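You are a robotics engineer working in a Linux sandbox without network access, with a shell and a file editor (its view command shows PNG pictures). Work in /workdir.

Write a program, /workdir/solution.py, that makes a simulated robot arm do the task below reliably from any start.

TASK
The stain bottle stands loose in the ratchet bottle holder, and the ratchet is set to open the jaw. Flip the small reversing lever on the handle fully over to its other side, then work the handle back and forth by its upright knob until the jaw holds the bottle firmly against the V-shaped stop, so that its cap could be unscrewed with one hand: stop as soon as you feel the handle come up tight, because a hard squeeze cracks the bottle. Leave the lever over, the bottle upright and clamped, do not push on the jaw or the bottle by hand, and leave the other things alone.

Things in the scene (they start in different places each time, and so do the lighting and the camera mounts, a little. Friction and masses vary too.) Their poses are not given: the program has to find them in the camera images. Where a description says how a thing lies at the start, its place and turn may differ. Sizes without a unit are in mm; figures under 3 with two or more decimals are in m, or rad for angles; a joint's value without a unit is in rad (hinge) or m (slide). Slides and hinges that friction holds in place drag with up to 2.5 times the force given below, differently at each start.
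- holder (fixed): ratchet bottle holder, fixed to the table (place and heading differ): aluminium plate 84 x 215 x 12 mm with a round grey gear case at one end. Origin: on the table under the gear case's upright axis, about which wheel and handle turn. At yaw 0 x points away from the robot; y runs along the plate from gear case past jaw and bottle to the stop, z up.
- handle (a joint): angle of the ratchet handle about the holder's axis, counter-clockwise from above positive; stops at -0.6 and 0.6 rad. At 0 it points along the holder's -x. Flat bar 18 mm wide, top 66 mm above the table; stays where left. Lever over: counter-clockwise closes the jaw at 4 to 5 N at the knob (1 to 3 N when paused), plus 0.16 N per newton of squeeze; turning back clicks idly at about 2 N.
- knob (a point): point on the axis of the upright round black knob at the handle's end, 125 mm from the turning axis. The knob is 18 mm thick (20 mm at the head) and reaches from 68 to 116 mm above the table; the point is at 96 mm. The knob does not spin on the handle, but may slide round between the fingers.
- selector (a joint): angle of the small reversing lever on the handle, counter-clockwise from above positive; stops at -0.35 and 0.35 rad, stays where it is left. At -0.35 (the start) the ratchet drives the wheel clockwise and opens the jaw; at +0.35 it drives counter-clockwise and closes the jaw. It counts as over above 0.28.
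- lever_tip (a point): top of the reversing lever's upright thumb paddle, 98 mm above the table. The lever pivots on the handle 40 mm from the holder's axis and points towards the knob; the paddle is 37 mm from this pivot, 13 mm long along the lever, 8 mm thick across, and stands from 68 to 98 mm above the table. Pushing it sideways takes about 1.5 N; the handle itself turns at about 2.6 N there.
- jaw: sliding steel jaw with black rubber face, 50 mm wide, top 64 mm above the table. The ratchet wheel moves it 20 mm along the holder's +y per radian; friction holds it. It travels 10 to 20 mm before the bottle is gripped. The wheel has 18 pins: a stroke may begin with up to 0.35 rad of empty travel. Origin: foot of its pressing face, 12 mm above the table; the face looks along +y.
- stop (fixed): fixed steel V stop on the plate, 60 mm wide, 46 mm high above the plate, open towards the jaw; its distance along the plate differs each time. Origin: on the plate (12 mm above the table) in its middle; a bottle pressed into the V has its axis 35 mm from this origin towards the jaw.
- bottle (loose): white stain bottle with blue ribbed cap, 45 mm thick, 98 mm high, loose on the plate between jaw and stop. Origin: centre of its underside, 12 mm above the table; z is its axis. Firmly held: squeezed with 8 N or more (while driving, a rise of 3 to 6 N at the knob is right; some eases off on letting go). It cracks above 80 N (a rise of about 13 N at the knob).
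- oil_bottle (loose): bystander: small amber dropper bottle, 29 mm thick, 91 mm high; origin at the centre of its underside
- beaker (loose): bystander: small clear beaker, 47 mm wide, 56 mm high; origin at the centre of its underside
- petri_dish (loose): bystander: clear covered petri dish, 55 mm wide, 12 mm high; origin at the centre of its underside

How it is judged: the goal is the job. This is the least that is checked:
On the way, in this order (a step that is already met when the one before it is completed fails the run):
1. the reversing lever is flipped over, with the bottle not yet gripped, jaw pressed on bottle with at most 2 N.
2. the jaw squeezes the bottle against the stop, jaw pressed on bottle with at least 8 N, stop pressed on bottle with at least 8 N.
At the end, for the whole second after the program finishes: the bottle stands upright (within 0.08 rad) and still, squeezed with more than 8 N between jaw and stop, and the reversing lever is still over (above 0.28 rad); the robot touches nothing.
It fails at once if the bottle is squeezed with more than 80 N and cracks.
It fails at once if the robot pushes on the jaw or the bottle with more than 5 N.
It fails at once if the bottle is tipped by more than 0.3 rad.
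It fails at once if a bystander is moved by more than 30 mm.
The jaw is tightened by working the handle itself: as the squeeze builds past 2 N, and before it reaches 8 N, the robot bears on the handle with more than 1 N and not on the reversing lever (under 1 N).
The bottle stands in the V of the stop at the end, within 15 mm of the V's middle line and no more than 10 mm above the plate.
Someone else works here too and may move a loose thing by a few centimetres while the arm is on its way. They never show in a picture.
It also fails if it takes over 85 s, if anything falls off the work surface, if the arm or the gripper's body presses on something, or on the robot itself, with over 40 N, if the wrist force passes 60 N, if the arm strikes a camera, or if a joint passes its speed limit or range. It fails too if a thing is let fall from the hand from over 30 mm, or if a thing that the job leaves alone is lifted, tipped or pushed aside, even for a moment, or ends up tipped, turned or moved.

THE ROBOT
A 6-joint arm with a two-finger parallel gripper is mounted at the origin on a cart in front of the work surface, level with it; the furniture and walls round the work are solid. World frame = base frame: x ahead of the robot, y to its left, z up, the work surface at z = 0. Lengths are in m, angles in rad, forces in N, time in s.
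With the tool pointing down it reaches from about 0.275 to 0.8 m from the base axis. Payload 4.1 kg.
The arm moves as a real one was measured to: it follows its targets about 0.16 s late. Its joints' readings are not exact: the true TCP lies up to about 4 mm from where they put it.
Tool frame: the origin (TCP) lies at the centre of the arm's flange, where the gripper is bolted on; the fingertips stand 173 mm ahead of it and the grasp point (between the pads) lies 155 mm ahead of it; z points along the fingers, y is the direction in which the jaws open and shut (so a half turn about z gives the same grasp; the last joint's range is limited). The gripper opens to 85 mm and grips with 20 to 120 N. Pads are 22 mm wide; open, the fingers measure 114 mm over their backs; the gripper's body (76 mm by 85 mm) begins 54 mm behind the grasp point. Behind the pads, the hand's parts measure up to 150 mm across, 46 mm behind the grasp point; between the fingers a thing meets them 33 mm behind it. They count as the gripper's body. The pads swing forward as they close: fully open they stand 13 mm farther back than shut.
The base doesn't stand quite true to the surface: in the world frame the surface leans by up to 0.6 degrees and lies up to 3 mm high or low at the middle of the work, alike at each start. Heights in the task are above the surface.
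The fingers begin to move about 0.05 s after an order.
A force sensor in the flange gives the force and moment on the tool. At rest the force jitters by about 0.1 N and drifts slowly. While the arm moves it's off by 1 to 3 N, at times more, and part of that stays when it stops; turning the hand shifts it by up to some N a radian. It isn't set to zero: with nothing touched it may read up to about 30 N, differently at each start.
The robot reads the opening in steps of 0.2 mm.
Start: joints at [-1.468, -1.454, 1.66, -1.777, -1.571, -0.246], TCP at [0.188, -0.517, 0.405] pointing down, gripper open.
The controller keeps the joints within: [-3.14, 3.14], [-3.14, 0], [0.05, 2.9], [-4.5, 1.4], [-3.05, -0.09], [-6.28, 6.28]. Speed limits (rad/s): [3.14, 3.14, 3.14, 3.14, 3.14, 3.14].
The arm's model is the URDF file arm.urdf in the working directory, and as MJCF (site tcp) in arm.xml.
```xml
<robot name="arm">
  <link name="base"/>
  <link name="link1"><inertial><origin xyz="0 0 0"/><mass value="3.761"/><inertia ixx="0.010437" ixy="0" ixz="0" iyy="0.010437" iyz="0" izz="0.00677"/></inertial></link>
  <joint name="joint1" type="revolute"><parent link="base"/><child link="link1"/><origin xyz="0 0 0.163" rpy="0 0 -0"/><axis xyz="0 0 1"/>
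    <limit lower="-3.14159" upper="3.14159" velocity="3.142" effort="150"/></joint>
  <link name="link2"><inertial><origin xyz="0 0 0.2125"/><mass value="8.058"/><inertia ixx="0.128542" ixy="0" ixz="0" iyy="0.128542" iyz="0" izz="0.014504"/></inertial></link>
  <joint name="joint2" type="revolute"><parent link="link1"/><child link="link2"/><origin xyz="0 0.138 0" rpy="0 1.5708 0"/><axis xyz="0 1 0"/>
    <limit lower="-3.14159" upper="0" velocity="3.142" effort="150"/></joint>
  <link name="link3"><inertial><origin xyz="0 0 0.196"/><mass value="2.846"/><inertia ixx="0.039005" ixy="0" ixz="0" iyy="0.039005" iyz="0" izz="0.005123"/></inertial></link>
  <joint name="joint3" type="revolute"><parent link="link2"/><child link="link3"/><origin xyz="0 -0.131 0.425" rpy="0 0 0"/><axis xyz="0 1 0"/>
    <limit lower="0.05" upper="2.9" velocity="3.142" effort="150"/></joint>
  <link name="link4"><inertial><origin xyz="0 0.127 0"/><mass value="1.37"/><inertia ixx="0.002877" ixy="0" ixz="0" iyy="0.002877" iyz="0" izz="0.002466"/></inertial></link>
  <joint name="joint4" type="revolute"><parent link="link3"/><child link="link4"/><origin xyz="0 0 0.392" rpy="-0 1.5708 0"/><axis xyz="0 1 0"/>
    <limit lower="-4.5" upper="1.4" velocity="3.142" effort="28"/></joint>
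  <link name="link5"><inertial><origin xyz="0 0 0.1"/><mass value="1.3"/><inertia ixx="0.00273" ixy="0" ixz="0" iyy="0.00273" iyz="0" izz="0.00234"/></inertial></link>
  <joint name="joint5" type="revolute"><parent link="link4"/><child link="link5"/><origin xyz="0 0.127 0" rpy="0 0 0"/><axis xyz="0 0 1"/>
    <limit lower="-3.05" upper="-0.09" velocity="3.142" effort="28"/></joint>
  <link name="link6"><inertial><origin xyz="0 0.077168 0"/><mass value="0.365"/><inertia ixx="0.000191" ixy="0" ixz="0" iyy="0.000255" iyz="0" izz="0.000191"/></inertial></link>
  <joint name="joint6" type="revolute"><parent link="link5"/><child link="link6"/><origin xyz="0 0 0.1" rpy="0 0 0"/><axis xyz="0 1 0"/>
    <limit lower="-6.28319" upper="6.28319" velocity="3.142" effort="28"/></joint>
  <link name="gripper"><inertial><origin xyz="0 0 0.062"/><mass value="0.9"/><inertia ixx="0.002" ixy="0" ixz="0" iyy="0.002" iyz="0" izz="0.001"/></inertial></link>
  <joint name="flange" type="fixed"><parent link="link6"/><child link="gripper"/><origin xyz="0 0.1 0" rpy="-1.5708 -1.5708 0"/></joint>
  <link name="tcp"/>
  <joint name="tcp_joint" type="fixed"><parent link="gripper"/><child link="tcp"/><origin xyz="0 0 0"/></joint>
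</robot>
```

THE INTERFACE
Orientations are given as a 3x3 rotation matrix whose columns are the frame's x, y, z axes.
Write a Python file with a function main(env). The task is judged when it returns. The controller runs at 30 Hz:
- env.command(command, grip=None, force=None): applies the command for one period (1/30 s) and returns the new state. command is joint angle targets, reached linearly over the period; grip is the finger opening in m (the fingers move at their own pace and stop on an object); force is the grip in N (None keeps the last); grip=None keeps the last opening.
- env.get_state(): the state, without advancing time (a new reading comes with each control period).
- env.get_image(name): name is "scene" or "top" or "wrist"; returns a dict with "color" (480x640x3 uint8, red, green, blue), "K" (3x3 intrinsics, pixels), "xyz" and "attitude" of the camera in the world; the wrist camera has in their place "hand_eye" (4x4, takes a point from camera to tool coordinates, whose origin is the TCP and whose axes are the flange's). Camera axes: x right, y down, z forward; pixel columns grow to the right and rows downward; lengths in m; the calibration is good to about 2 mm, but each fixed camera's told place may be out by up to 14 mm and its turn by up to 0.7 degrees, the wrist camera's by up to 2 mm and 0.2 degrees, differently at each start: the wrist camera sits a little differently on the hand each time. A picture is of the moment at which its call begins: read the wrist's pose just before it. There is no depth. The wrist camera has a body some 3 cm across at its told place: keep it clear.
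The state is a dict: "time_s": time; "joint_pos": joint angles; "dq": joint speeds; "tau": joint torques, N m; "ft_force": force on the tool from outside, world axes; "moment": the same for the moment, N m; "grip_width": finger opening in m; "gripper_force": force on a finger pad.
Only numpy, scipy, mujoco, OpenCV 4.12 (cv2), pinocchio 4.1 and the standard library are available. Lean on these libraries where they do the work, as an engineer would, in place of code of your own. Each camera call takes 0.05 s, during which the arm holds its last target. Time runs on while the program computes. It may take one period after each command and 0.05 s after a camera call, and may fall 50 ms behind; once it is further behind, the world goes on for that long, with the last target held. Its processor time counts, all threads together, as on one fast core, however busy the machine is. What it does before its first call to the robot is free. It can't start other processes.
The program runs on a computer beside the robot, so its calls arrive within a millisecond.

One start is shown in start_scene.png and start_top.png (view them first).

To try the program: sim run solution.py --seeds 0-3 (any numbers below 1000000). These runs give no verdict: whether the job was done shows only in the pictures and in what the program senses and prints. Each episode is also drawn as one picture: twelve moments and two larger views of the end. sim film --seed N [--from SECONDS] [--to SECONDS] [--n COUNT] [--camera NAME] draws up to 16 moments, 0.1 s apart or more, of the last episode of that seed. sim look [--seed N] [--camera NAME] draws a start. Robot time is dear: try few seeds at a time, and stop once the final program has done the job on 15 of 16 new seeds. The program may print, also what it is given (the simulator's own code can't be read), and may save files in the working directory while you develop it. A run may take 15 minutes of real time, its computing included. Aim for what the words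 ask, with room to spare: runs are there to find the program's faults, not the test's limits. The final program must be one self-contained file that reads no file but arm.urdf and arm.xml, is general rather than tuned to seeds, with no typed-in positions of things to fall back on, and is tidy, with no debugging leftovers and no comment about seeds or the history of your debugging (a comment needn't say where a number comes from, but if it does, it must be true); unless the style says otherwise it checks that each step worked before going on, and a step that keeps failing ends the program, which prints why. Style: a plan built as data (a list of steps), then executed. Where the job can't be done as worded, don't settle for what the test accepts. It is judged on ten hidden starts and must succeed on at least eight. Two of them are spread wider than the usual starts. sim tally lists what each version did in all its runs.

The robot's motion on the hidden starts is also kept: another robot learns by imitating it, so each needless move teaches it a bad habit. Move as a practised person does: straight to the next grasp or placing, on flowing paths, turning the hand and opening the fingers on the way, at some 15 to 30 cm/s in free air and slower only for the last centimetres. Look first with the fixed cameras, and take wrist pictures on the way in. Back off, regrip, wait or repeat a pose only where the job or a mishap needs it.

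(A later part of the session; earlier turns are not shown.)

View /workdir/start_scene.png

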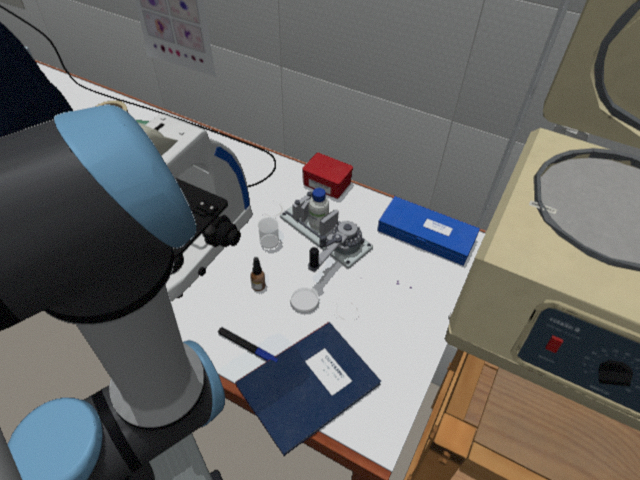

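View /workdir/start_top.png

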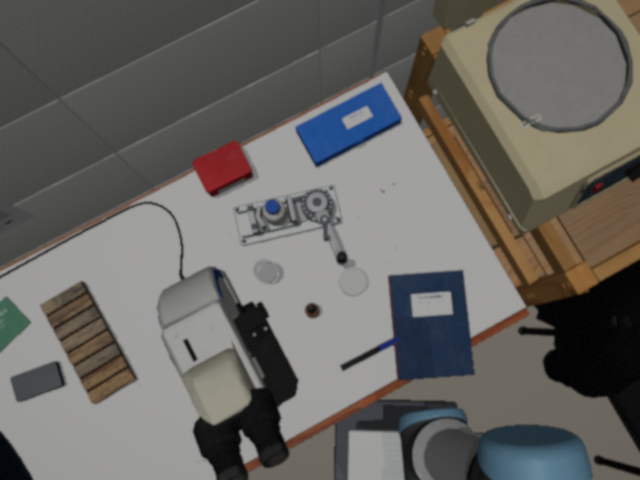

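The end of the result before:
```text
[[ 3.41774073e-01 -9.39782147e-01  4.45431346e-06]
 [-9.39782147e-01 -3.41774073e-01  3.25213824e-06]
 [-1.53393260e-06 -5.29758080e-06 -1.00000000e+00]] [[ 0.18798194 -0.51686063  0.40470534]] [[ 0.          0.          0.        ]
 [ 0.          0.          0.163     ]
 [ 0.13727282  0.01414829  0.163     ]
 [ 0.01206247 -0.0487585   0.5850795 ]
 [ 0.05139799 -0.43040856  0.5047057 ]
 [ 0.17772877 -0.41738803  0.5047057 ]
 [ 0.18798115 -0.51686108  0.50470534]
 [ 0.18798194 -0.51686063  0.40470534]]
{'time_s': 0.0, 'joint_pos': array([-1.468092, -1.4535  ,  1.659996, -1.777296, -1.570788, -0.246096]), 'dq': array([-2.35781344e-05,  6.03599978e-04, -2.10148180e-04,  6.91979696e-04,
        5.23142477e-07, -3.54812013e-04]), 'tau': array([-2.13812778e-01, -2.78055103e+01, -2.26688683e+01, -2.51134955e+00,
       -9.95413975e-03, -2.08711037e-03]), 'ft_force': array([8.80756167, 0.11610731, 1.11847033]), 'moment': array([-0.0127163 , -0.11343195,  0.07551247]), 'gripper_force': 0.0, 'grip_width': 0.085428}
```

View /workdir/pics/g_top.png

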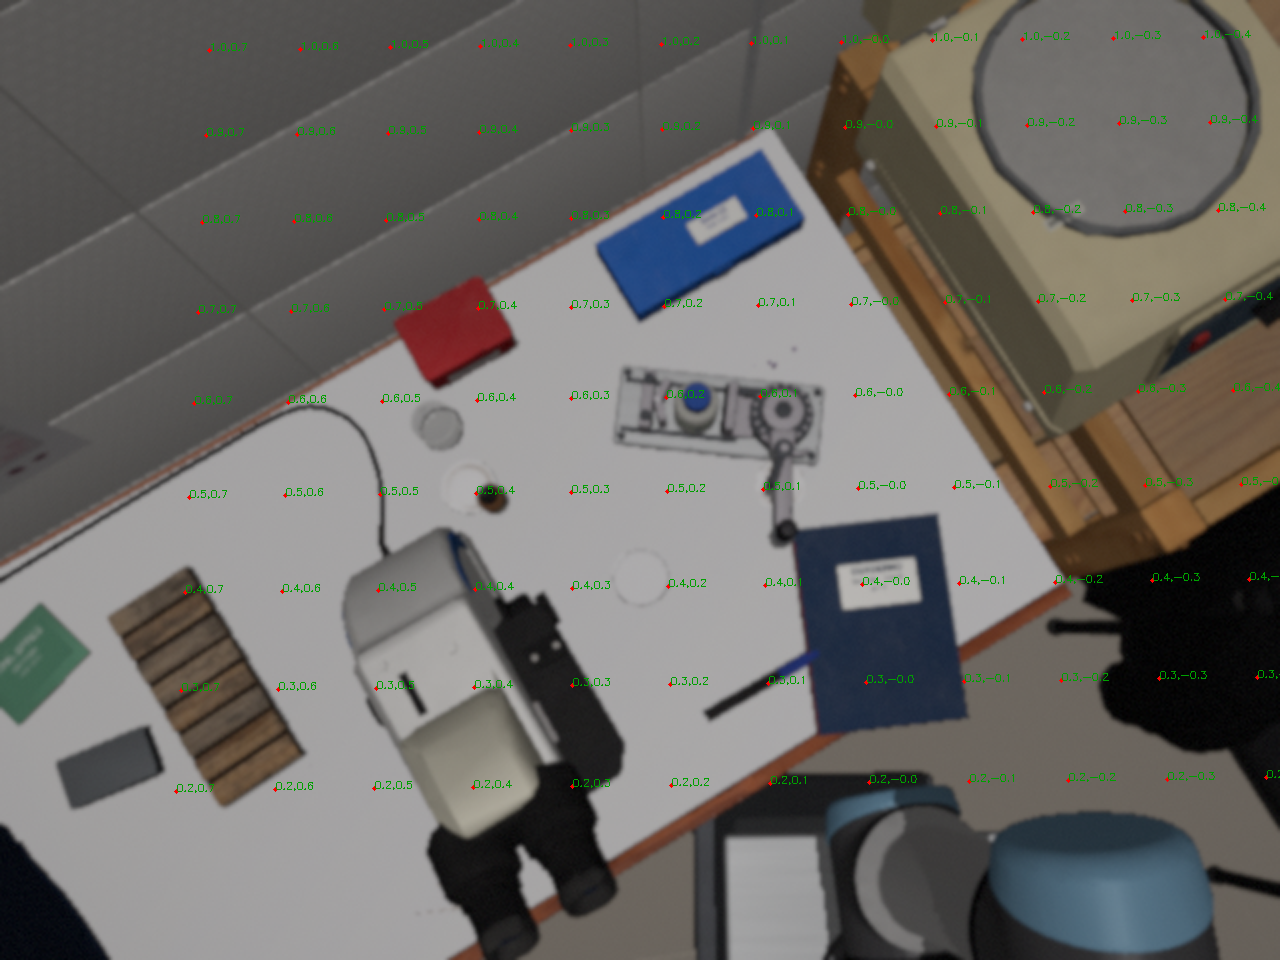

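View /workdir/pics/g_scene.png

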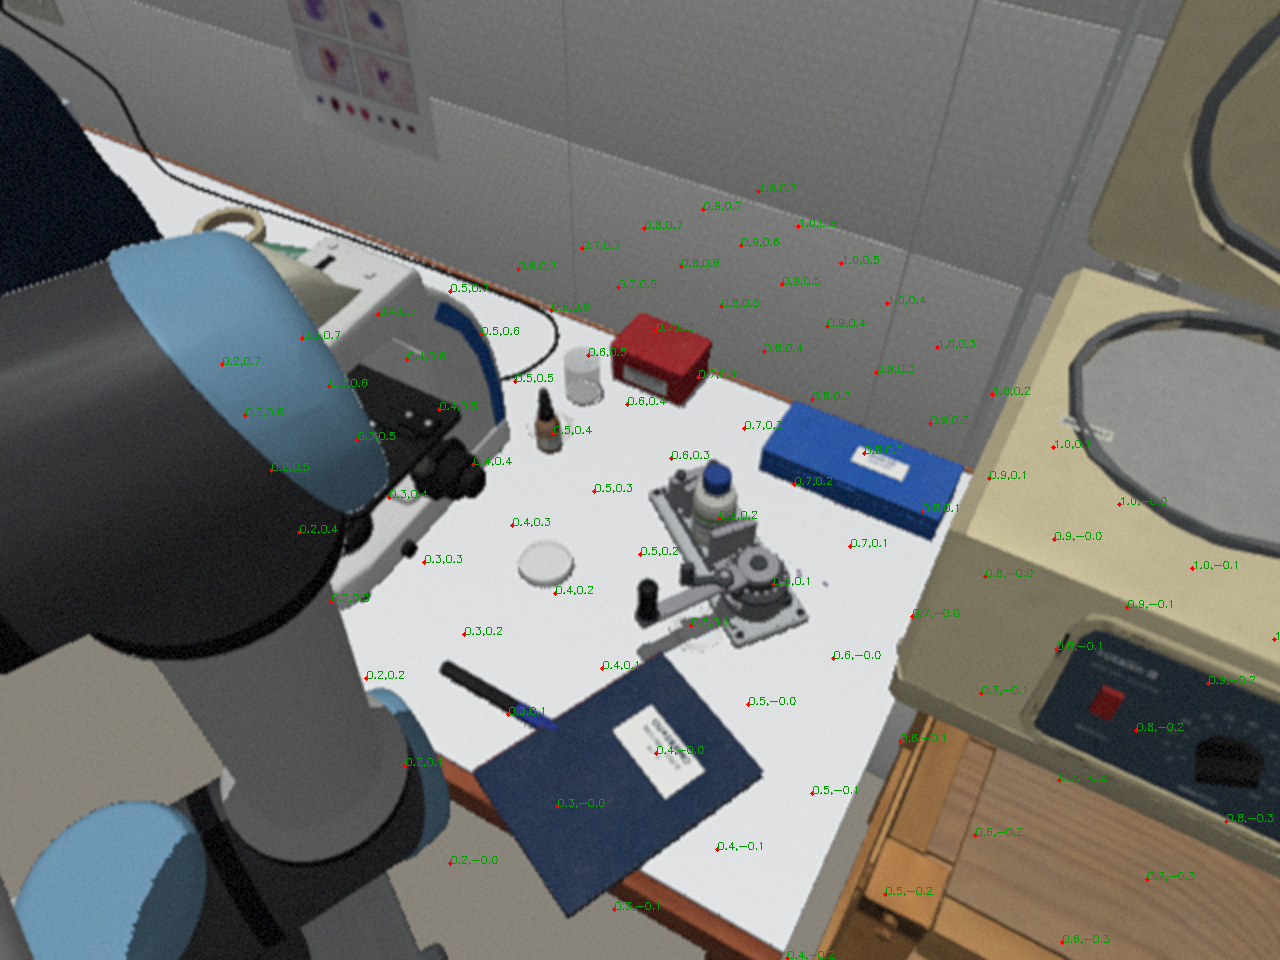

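```bash
cd /workdir; cat > dev/tri.py <<'E'
import pickle,glob,numpy as np
d=pickle.load(open(sorted(glob.glob('data/cap_*'))[2],'rb'))
def tri(a,b):
    A=np.zeros((3,3));B=np.zeros(3)
    for n,p in (('top',a),('scene',b)):
        c=d[n];r=c['attitude']@np.linalg.solve(c['K'],[p[0]/2,p[1]/2,1]);r/=np.linalg.norm(r)
        P=np.eye(3)-np.outer(r,r);A+=P;B+=P@c['xyz']
    return np.linalg.solve(A,B).round(3)
print('cf top front',tri((1085,370),(970,535)),'cf low',tri((1060,432),(895,695)),'cf back',tri((890,60),(1085,270)),'shelf',tri((1170,540),(900,900)))
print('micro',tri((412,693),(325,262)),tri((535,657),(408,414)))
print('cap',tri((697,396),(717,472)),'hub',tri((783,410),(760,563)),'knob',tri((786,528),(648,585)))
E
python3 dev/tri.py
```

```text
cf top front [ 0.533 -0.121  0.372] cf low [ 0.507 -0.139  0.231] cf back [0.785 0.024 0.382] shelf [ 0.42  -0.241  0.211]
micro [0.295 0.408 0.309] [0.322 0.322 0.188]
cap [0.571 0.173 0.119] hub [0.566 0.086 0.078] knob [0.443 0.09  0.122]
```

```bash
cd /workdir; cat > dev/cap2.py <<'E'
import numpy as np, pickle, time, os, mujoco
from scipy.spatial.transform import Rotation as Ro
m=mujoco.MjModel.from_xml_path('arm.xml');d=mujoco.MjData(m)
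def fk(q):
    d.qpos[:]=q;mujoco.mj_kinematics(m,d);return d.site_xpos[0].copy(),d.site_xmat[0].reshape(3,3).copy()
def Rd(y): return np.array([[np.cos(y),np.sin(y),0],[np.sin(y),-np.cos(y),0],[0,0,-1]])
def ik(p,y,q):
    q=q.copy();J=np.zeros((6,6))
    for i in range(20):
        a,R=fk(q);mujoco.mj_comPos(m,d);mujoco.mj_jacSite(m,d,J[:3],J[3:],0)
        e=np.r_[p-a,Ro.from_matrix(Rd(y)@R.T).as_rotvec()]
        q+=np.linalg.solve(J,e)
        if abs(e).max()<1e-6:break
    return q
def main(env):
    s=env.get_state();q=s['joint_pos'].copy()
    out={n:env.get_image(n) for n in ("scene","top")};out['w']=[];out['log']=[]
    p,R=fk(q);cur=np.r_[p,np.arctan2(R[1,0],R[0,0])]
    def go(t,T,via=None,g=None):
        nonlocal q,cur
        t=np.array(t);via=(cur+t)/2 if via is None else np.array(via)
        n=int(T*30)
        for i in list(range(1,n+1))+[n]*10:
            u=i/n;u=u**3*(10-15*u+6*u*u)
            x=(1-u)**2*cur+2*u*(1-u)*via+u*u*t
            q=ik(x[:3],x[3],q);s=env.command(q,grip=g);out['log'].append((x,s))
        cur=t
        s=env.get_state();out['w'].append((fk(s['joint_pos']),env.get_image('wrist'),s))
    go([0.49,0.12,0.40,0],3.2,[0.28,-0.05,0.45,-0.5])
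    go([0.49,0.12,0.32,0],1,g=0.0)
    go([0.46,0.09,0.32,0.2],1,g=0.04)
    pickle.dump(out,open(f'/workdir/data/w_{out["scene"]["xyz"][0]:.4f}.pkl','wb'))
E
sim run dev/cap2.py --seeds 0-3; cat > dev/v3.py <<'E'
import pickle,glob,cv2,numpy as np
R=[]
for f in sorted(glob.glob('data/w_*')):
    d=pickle.load(open(f,'rb'));print(f)
    R.append(np.hstack([w[1]['color'][...,::-1] for w in d['w']]))
cv2.imwrite('pics/W.png',np.vstack(R))
E
python3 dev/v3.py
```

View /workdir/pics/W.png

```text
seed 0: ran (7.75 s)
  peaks (forces smoothed over 0.04 s; joint_speed as a share of its limit): {'wrist_N': 0.61, 'joint_speed': 0.39}
seed 1: ran (7.75 s)
  peaks (forces smoothed over 0.04 s; joint_speed as a share of its limit): {'wrist_N': 0.61, 'joint_speed': 0.39}
seed 2: ran (7.75 s)
  peaks (forces smoothed over 0.04 s; joint_speed as a share of its limit): {'wrist_N': 0.61, 'joint_speed': 0.39}
seed 3: ran (7.75 s)
  peaks (forces smoothed over 0.04 s; joint_speed as a share of its limit): {'wrist_N': 0.61, 'joint_speed': 0.39}
seed 0 drawn, picture: /workdir/pics/film_12_0.png
seed 1 drawn, picture: /workdir/pics/film_12_1.png
seed 2 drawn, picture: /workdir/pics/film_12_2.png
seed 3 drawn, picture: /workdir/pics/film_12_3.png
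4 run
data/w_0.1469.pkl
data/w_0.1541.pkl
data/w_0.1590.pkl
data/w_0.1738.pkl
```

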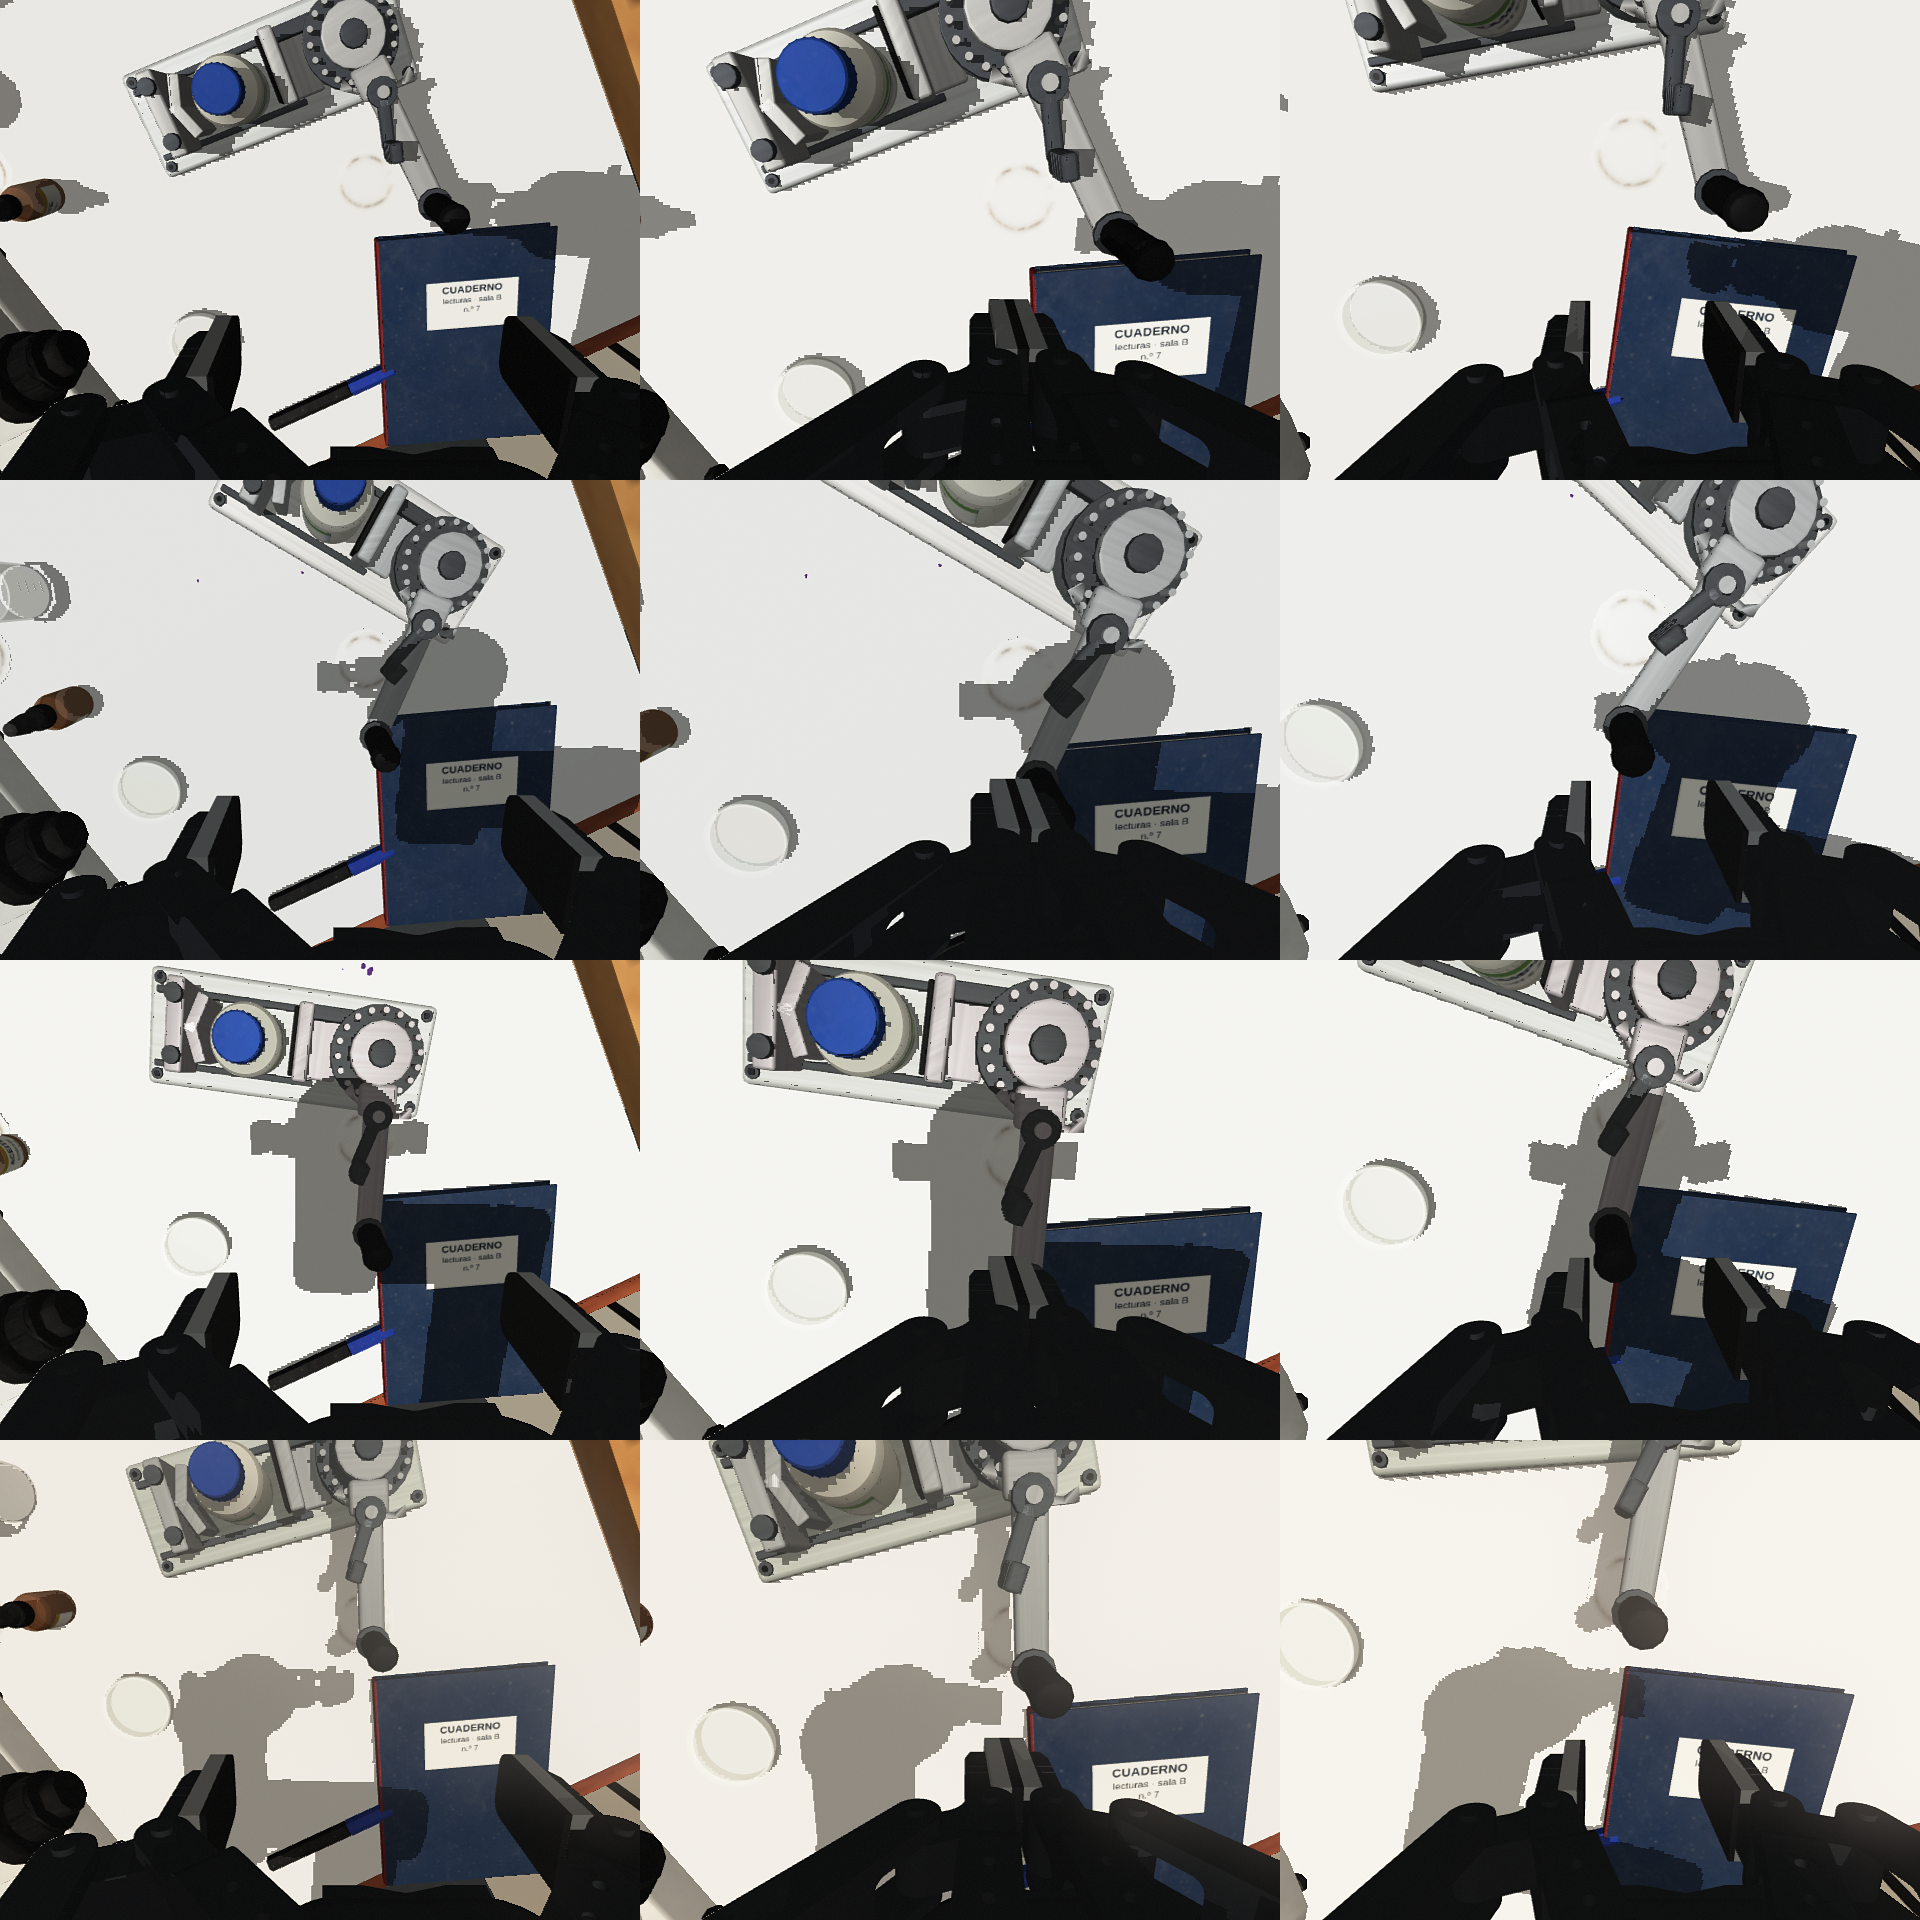

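```bash
cd /workdir; cat > dev/v4.py <<'E'
import pickle,glob,cv2,numpy as np
d=pickle.load(open('data/w_0.1590.pkl','rb'));e=pickle.load(open('data/w_0.1738.pkl','rb'));f=pickle.load(open('data/w_0.1469.pkl','rb'))
z=lambda a,s:cv2.resize(a[...,::-1],None,fx=s,fy=s,interpolation=cv2.INTER_CUBIC)
cv2.imwrite('pics/a.png',z(d['w'][1][1]['color'][:300,80:500],4))
cv2.imwrite('pics/b.png',np.hstack([z(e['w'][1][1]['color'][:300,300:500],4),z(f['w'][1][1]['color'][:300,320:560],4)]))
E
python3 dev/v4.py
```

View /workdir/pics/a.png

View /workdir/pics/b.png

View /workdir/pics/film_12_0.png

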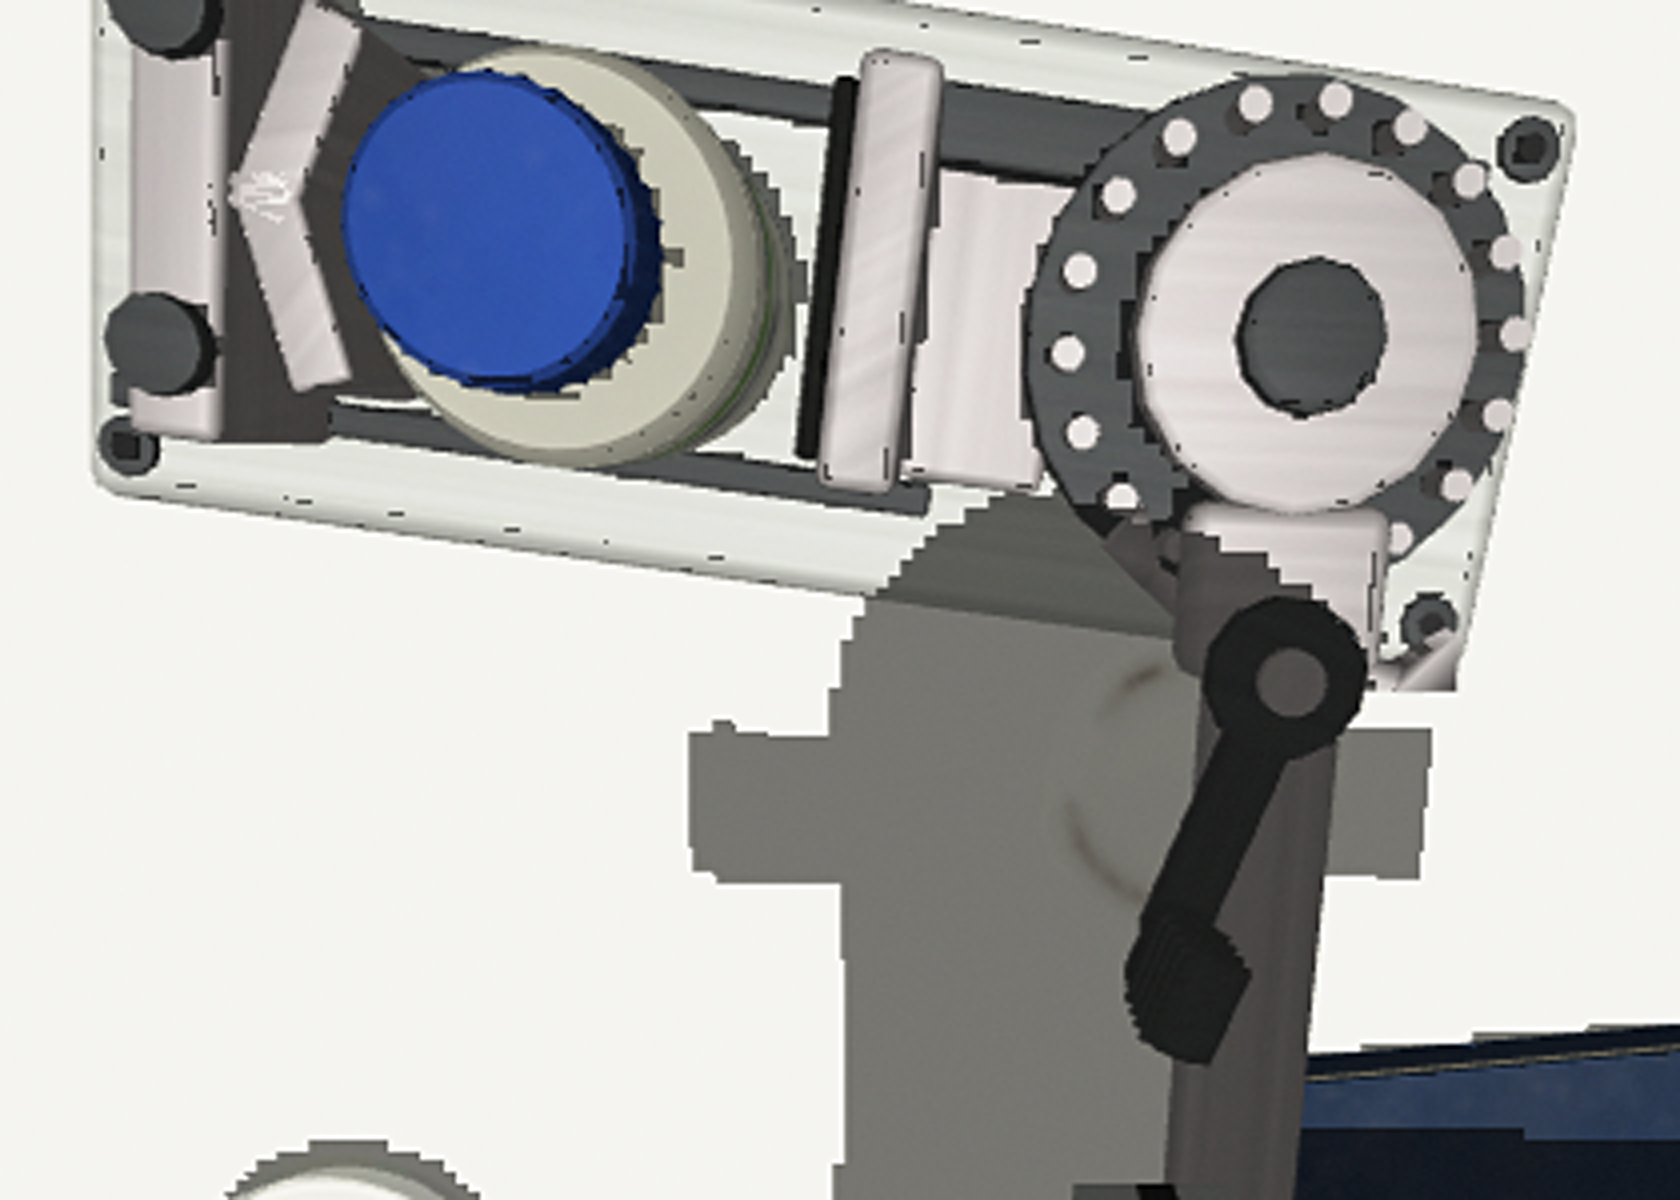

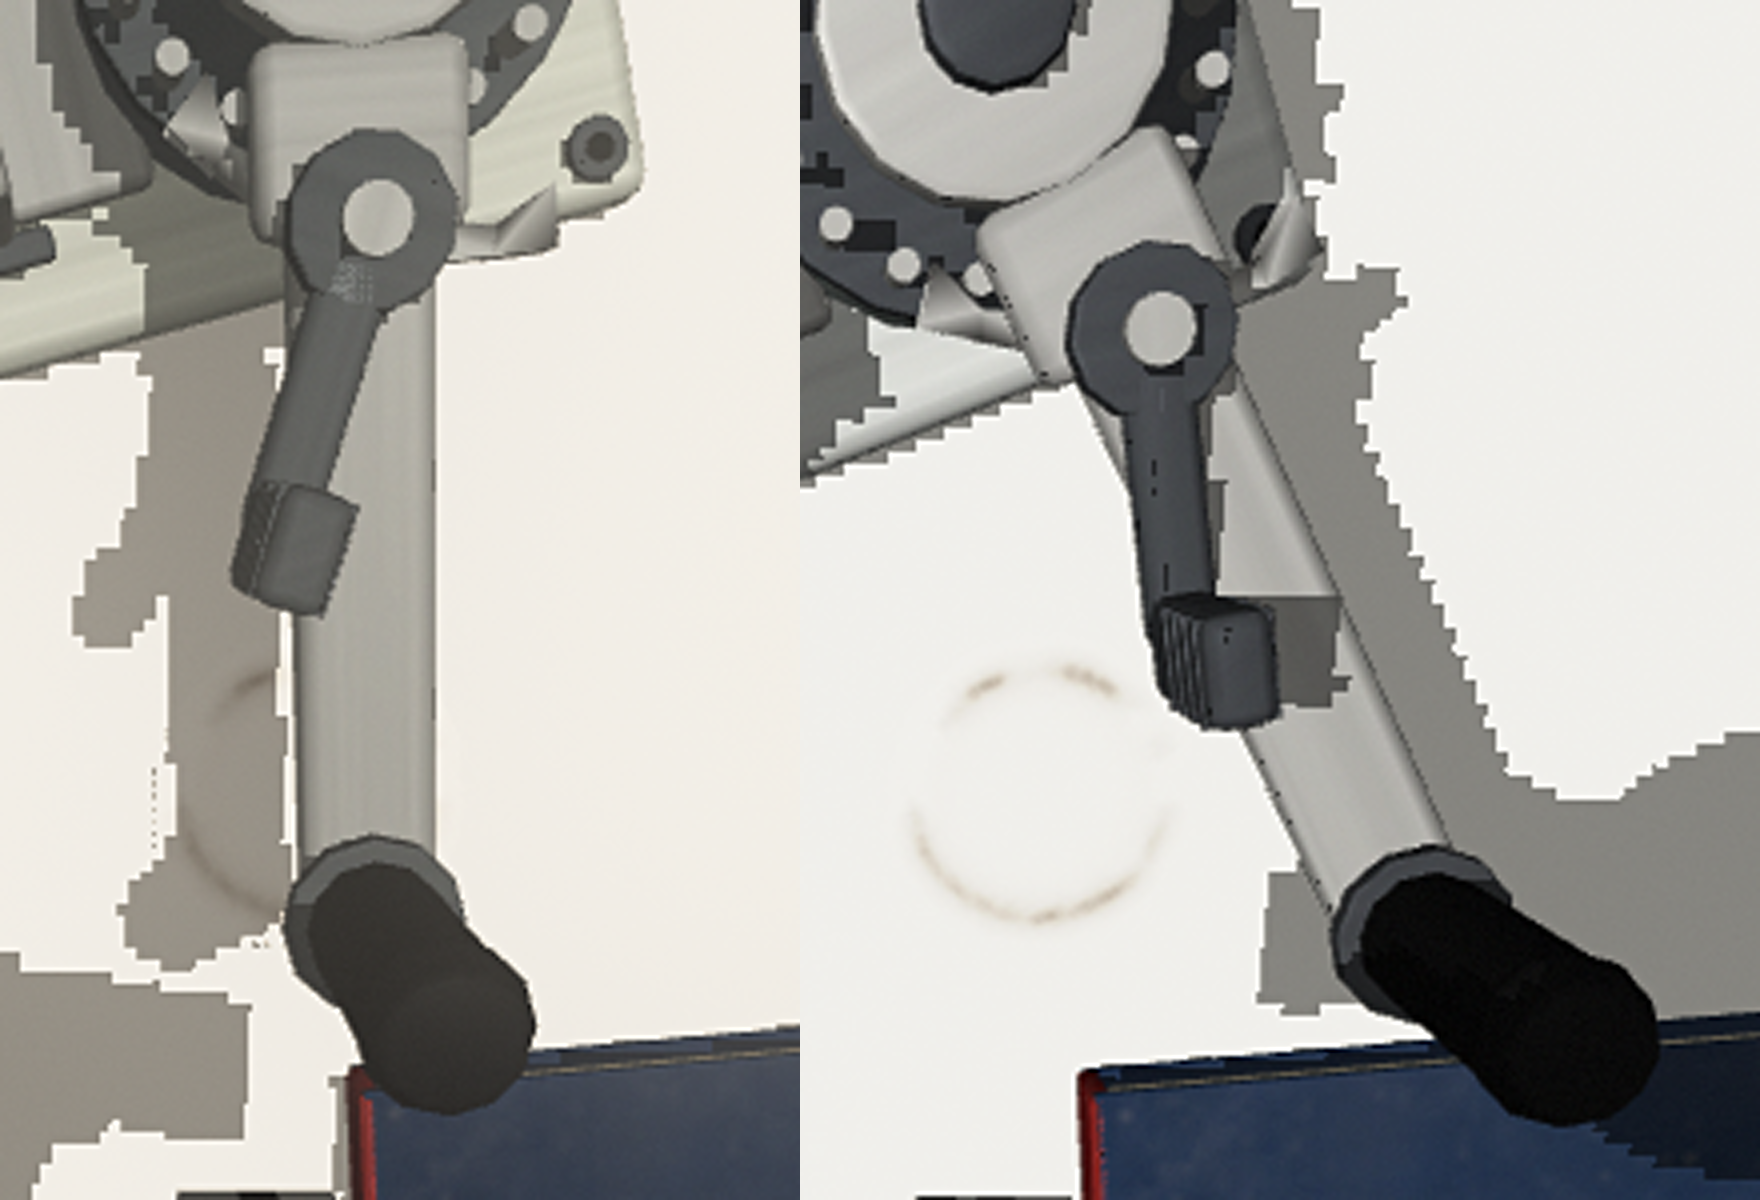

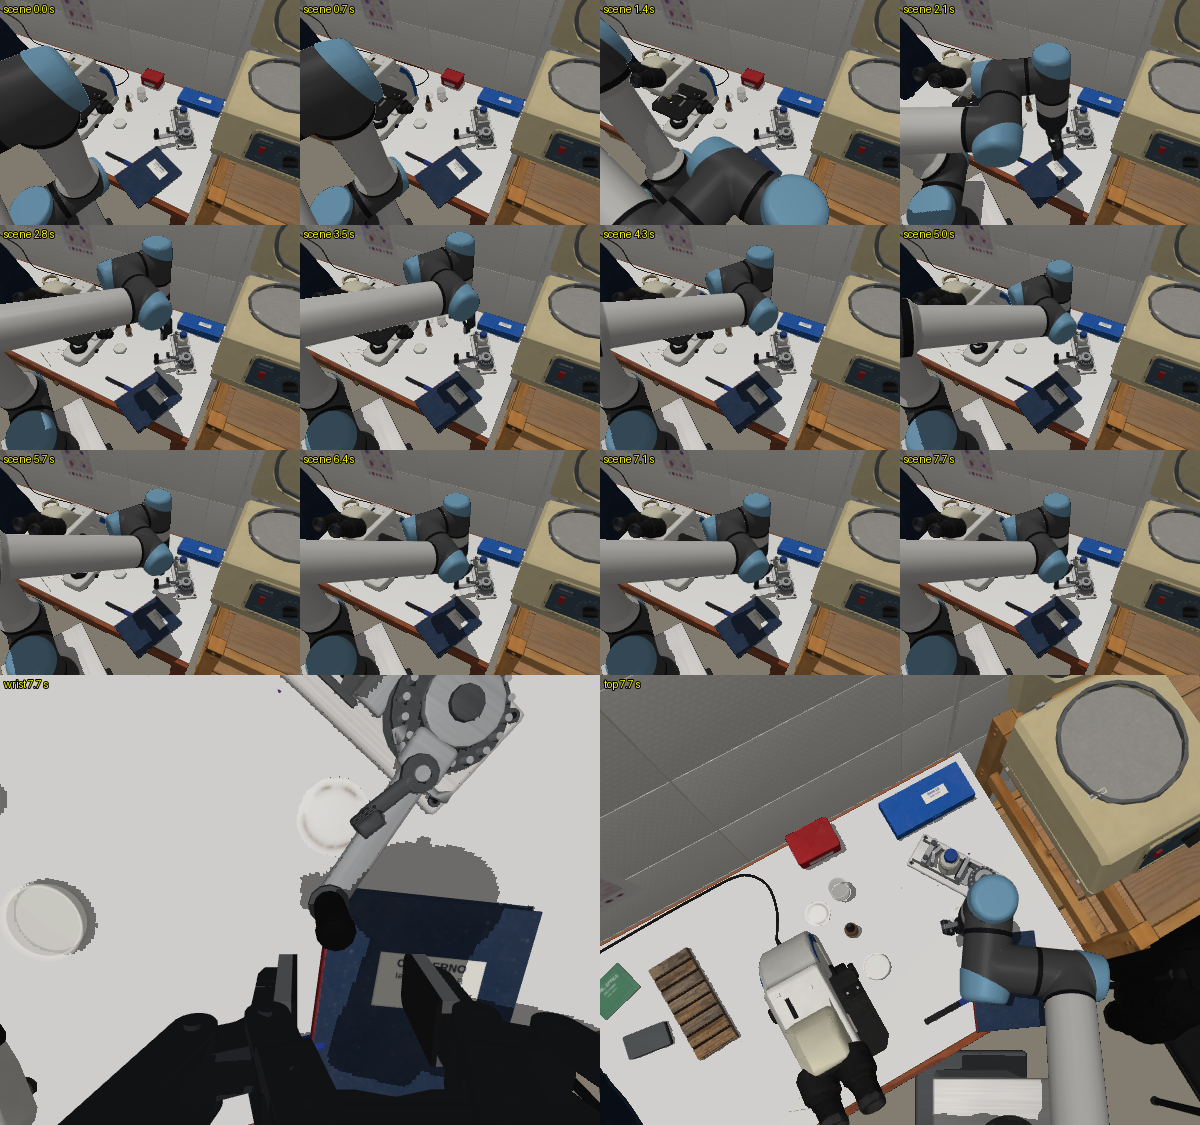

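```bash
cd /workdir; cat > dev/m.py <<'E'
import pickle,glob,cv2,numpy as np
def cam(w):
    (p,R),im,_=w;H=im['hand_eye'];return im['K'],R@H[:3,:3],p+R@H[:3,3]
def tri(d,px):
    A=np.zeros((3,3));B=np.zeros(3)
    for w,p in zip(d['w'],px):
        if p is None: continue
        K,R,t=cam(w);r=R@np.linalg.solve(K,[*p,1]);r/=np.linalg.norm(r)
        P=np.eye(3)-np.outer(r,r);A+=P;B+=P@t
    return np.linalg.solve(A,B).round(4)
d=pickle.load(open('data/w_0.1541.pkl','rb'))
print(tri(d,[(452,85),(504,73),(495,27)]),tri(d,[(428,145),(471,155),(446,104)]))
d=pickle.load(open('data/w_0.1590.pkl','rb'))
h=tri(d,[(382,92),(408,84),(398,18)]);print(h,tri(d,[(379,156),(402.7,170.5),(376,107)]))
K,R,t=cam(d['w'][1])
def bp(u,v,z,s=4,o=(80,0),view=1):
    K,R,t=cam(d['w'][view]);r=R@np.linalg.solve(K,[(u+.5)/s-.5+o[0],(v+.5)/s-.5+o[1],1]);return (t+r*(z-t[2])/r[2])[:2]*1000
def dist(a,b,z): return np.linalg.norm(bp(*a,z)-bp(*b,z))
print('hubdark',dist((1238,338),(1387,338),.072),'hublight',dist((1138,335),(1477,335),.068),'wheel',dist((1028,335),(1525,335),.045),'pivot',dist((1256,682),(1327,682),.077),dist((1203,680),(1367,680),.074))
print('cap',dist((343,225),(625,225),.11),'pins',dist((1067,353),(1516,334),.057))
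for z in (.04,.05,.055,.06,.066):print(z,(bp(1067,353,z)+bp(1516,334,z))/2,(bp(1028,335,z)+bp(1525,335,z))/2,(bp(1138,335,z)+bp(1477,335,z))/2)
c=[bp(*p,.014,s=1,o=(0,0),view=0) for p in [(160,976-960),(157,1072-960),(426,1016-960),(410,1108-960)]]
print(c)
ey=(c[0]+c[1]-c[2]-c[3]);ey/=np.linalg.norm(ey);ex=np.array([ey[1],-ey[0]])
L=lambda p:np.array([(p-h[:2]*1000)@ex,(p-h[:2]*1000)@ey]).round(1)
print([L(p) for p in c])
print('plate',[L(bp(*p,.012,s=1,o=(0,0),view=0)) for p in [(152,966-960),(149,1080-960),(438,1008-960),(417,1119-960)]])
print('jaw',L(bp(835,78,.06)),L(bp(797,455,.06)),L(bp(862,55,.064)),L(bp(945,65,.064)),'cap',L(bp(484,225,.11)),'V',L(bp(305,205,.058)),L(bp(360,30,.058)),L(bp(350,378,.058)),L(bp(157,343,.063)))
print('rails',L(bp(340,400,.016)),L(bp(340,437,.016)),L(bp(928,515,.016)),L(bp(380,18,.016)),L(bp(1140,108,.016)))
E
python3 dev/m.py
```

```text
[0.579  0.0491 0.0709] [0.5419 0.0636 0.0785]
[0.5747 0.0928 0.0668] [0.5344 0.0943 0.0738]
hubdark 17.362360084561008 hublight 40.21322569270237 wheel 65.09494117691459 pivot 8.511850166562269 19.933360684572314
cap 26.631820858652908 pins 55.905517817394035
0.04 [575.46309091  90.44341738] [576.53700025  92.46496557] [576.53750247  88.32404919]
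0.05 [574.8134275   92.36537113] [575.84417012  94.30566142] [575.84465215  90.3311928 ]
0.055 [574.48859579  93.32634801] [575.49775505  95.22600935] [575.49822699  91.3347646 ]
0.06 [574.16376409  94.28732488] [575.15133999  96.14635728] [575.15180183  92.3383364 ]
0.066 [573.77396604  95.44049713] [574.73564191  97.25077479] [574.73609164  93.54262256]
[array([630.42376469, 250.4206628 ]), array([562.94241282, 259.18305197]), array([603.24610806,  53.54171926]), array([535.59154838,  61.49244257])]
[array([ 33.6, 163.8]), array([-34.4, 163.2]), array([ 33.7, -35. ]), array([-34.5, -36.4])]
plate [array([ 39.8, 170.5]), array([-41.4, 169.8]), array([ 40.7, -43.2]), array([-42.3, -44.1])]
jaw [21.  60.6] [-22.1  60.1] [23.1 57.5] [23.4 47.8] cap [-5.3 88.1] V [ -1.4 122.9] [ 18.8 117.2] [-20.6 116.5] [-19.8 138.3]
rails [-23.8 131.2] [-29. 131.] [-28.2  42.9] [ 28.1 128. ] [31.3 20.7]
```

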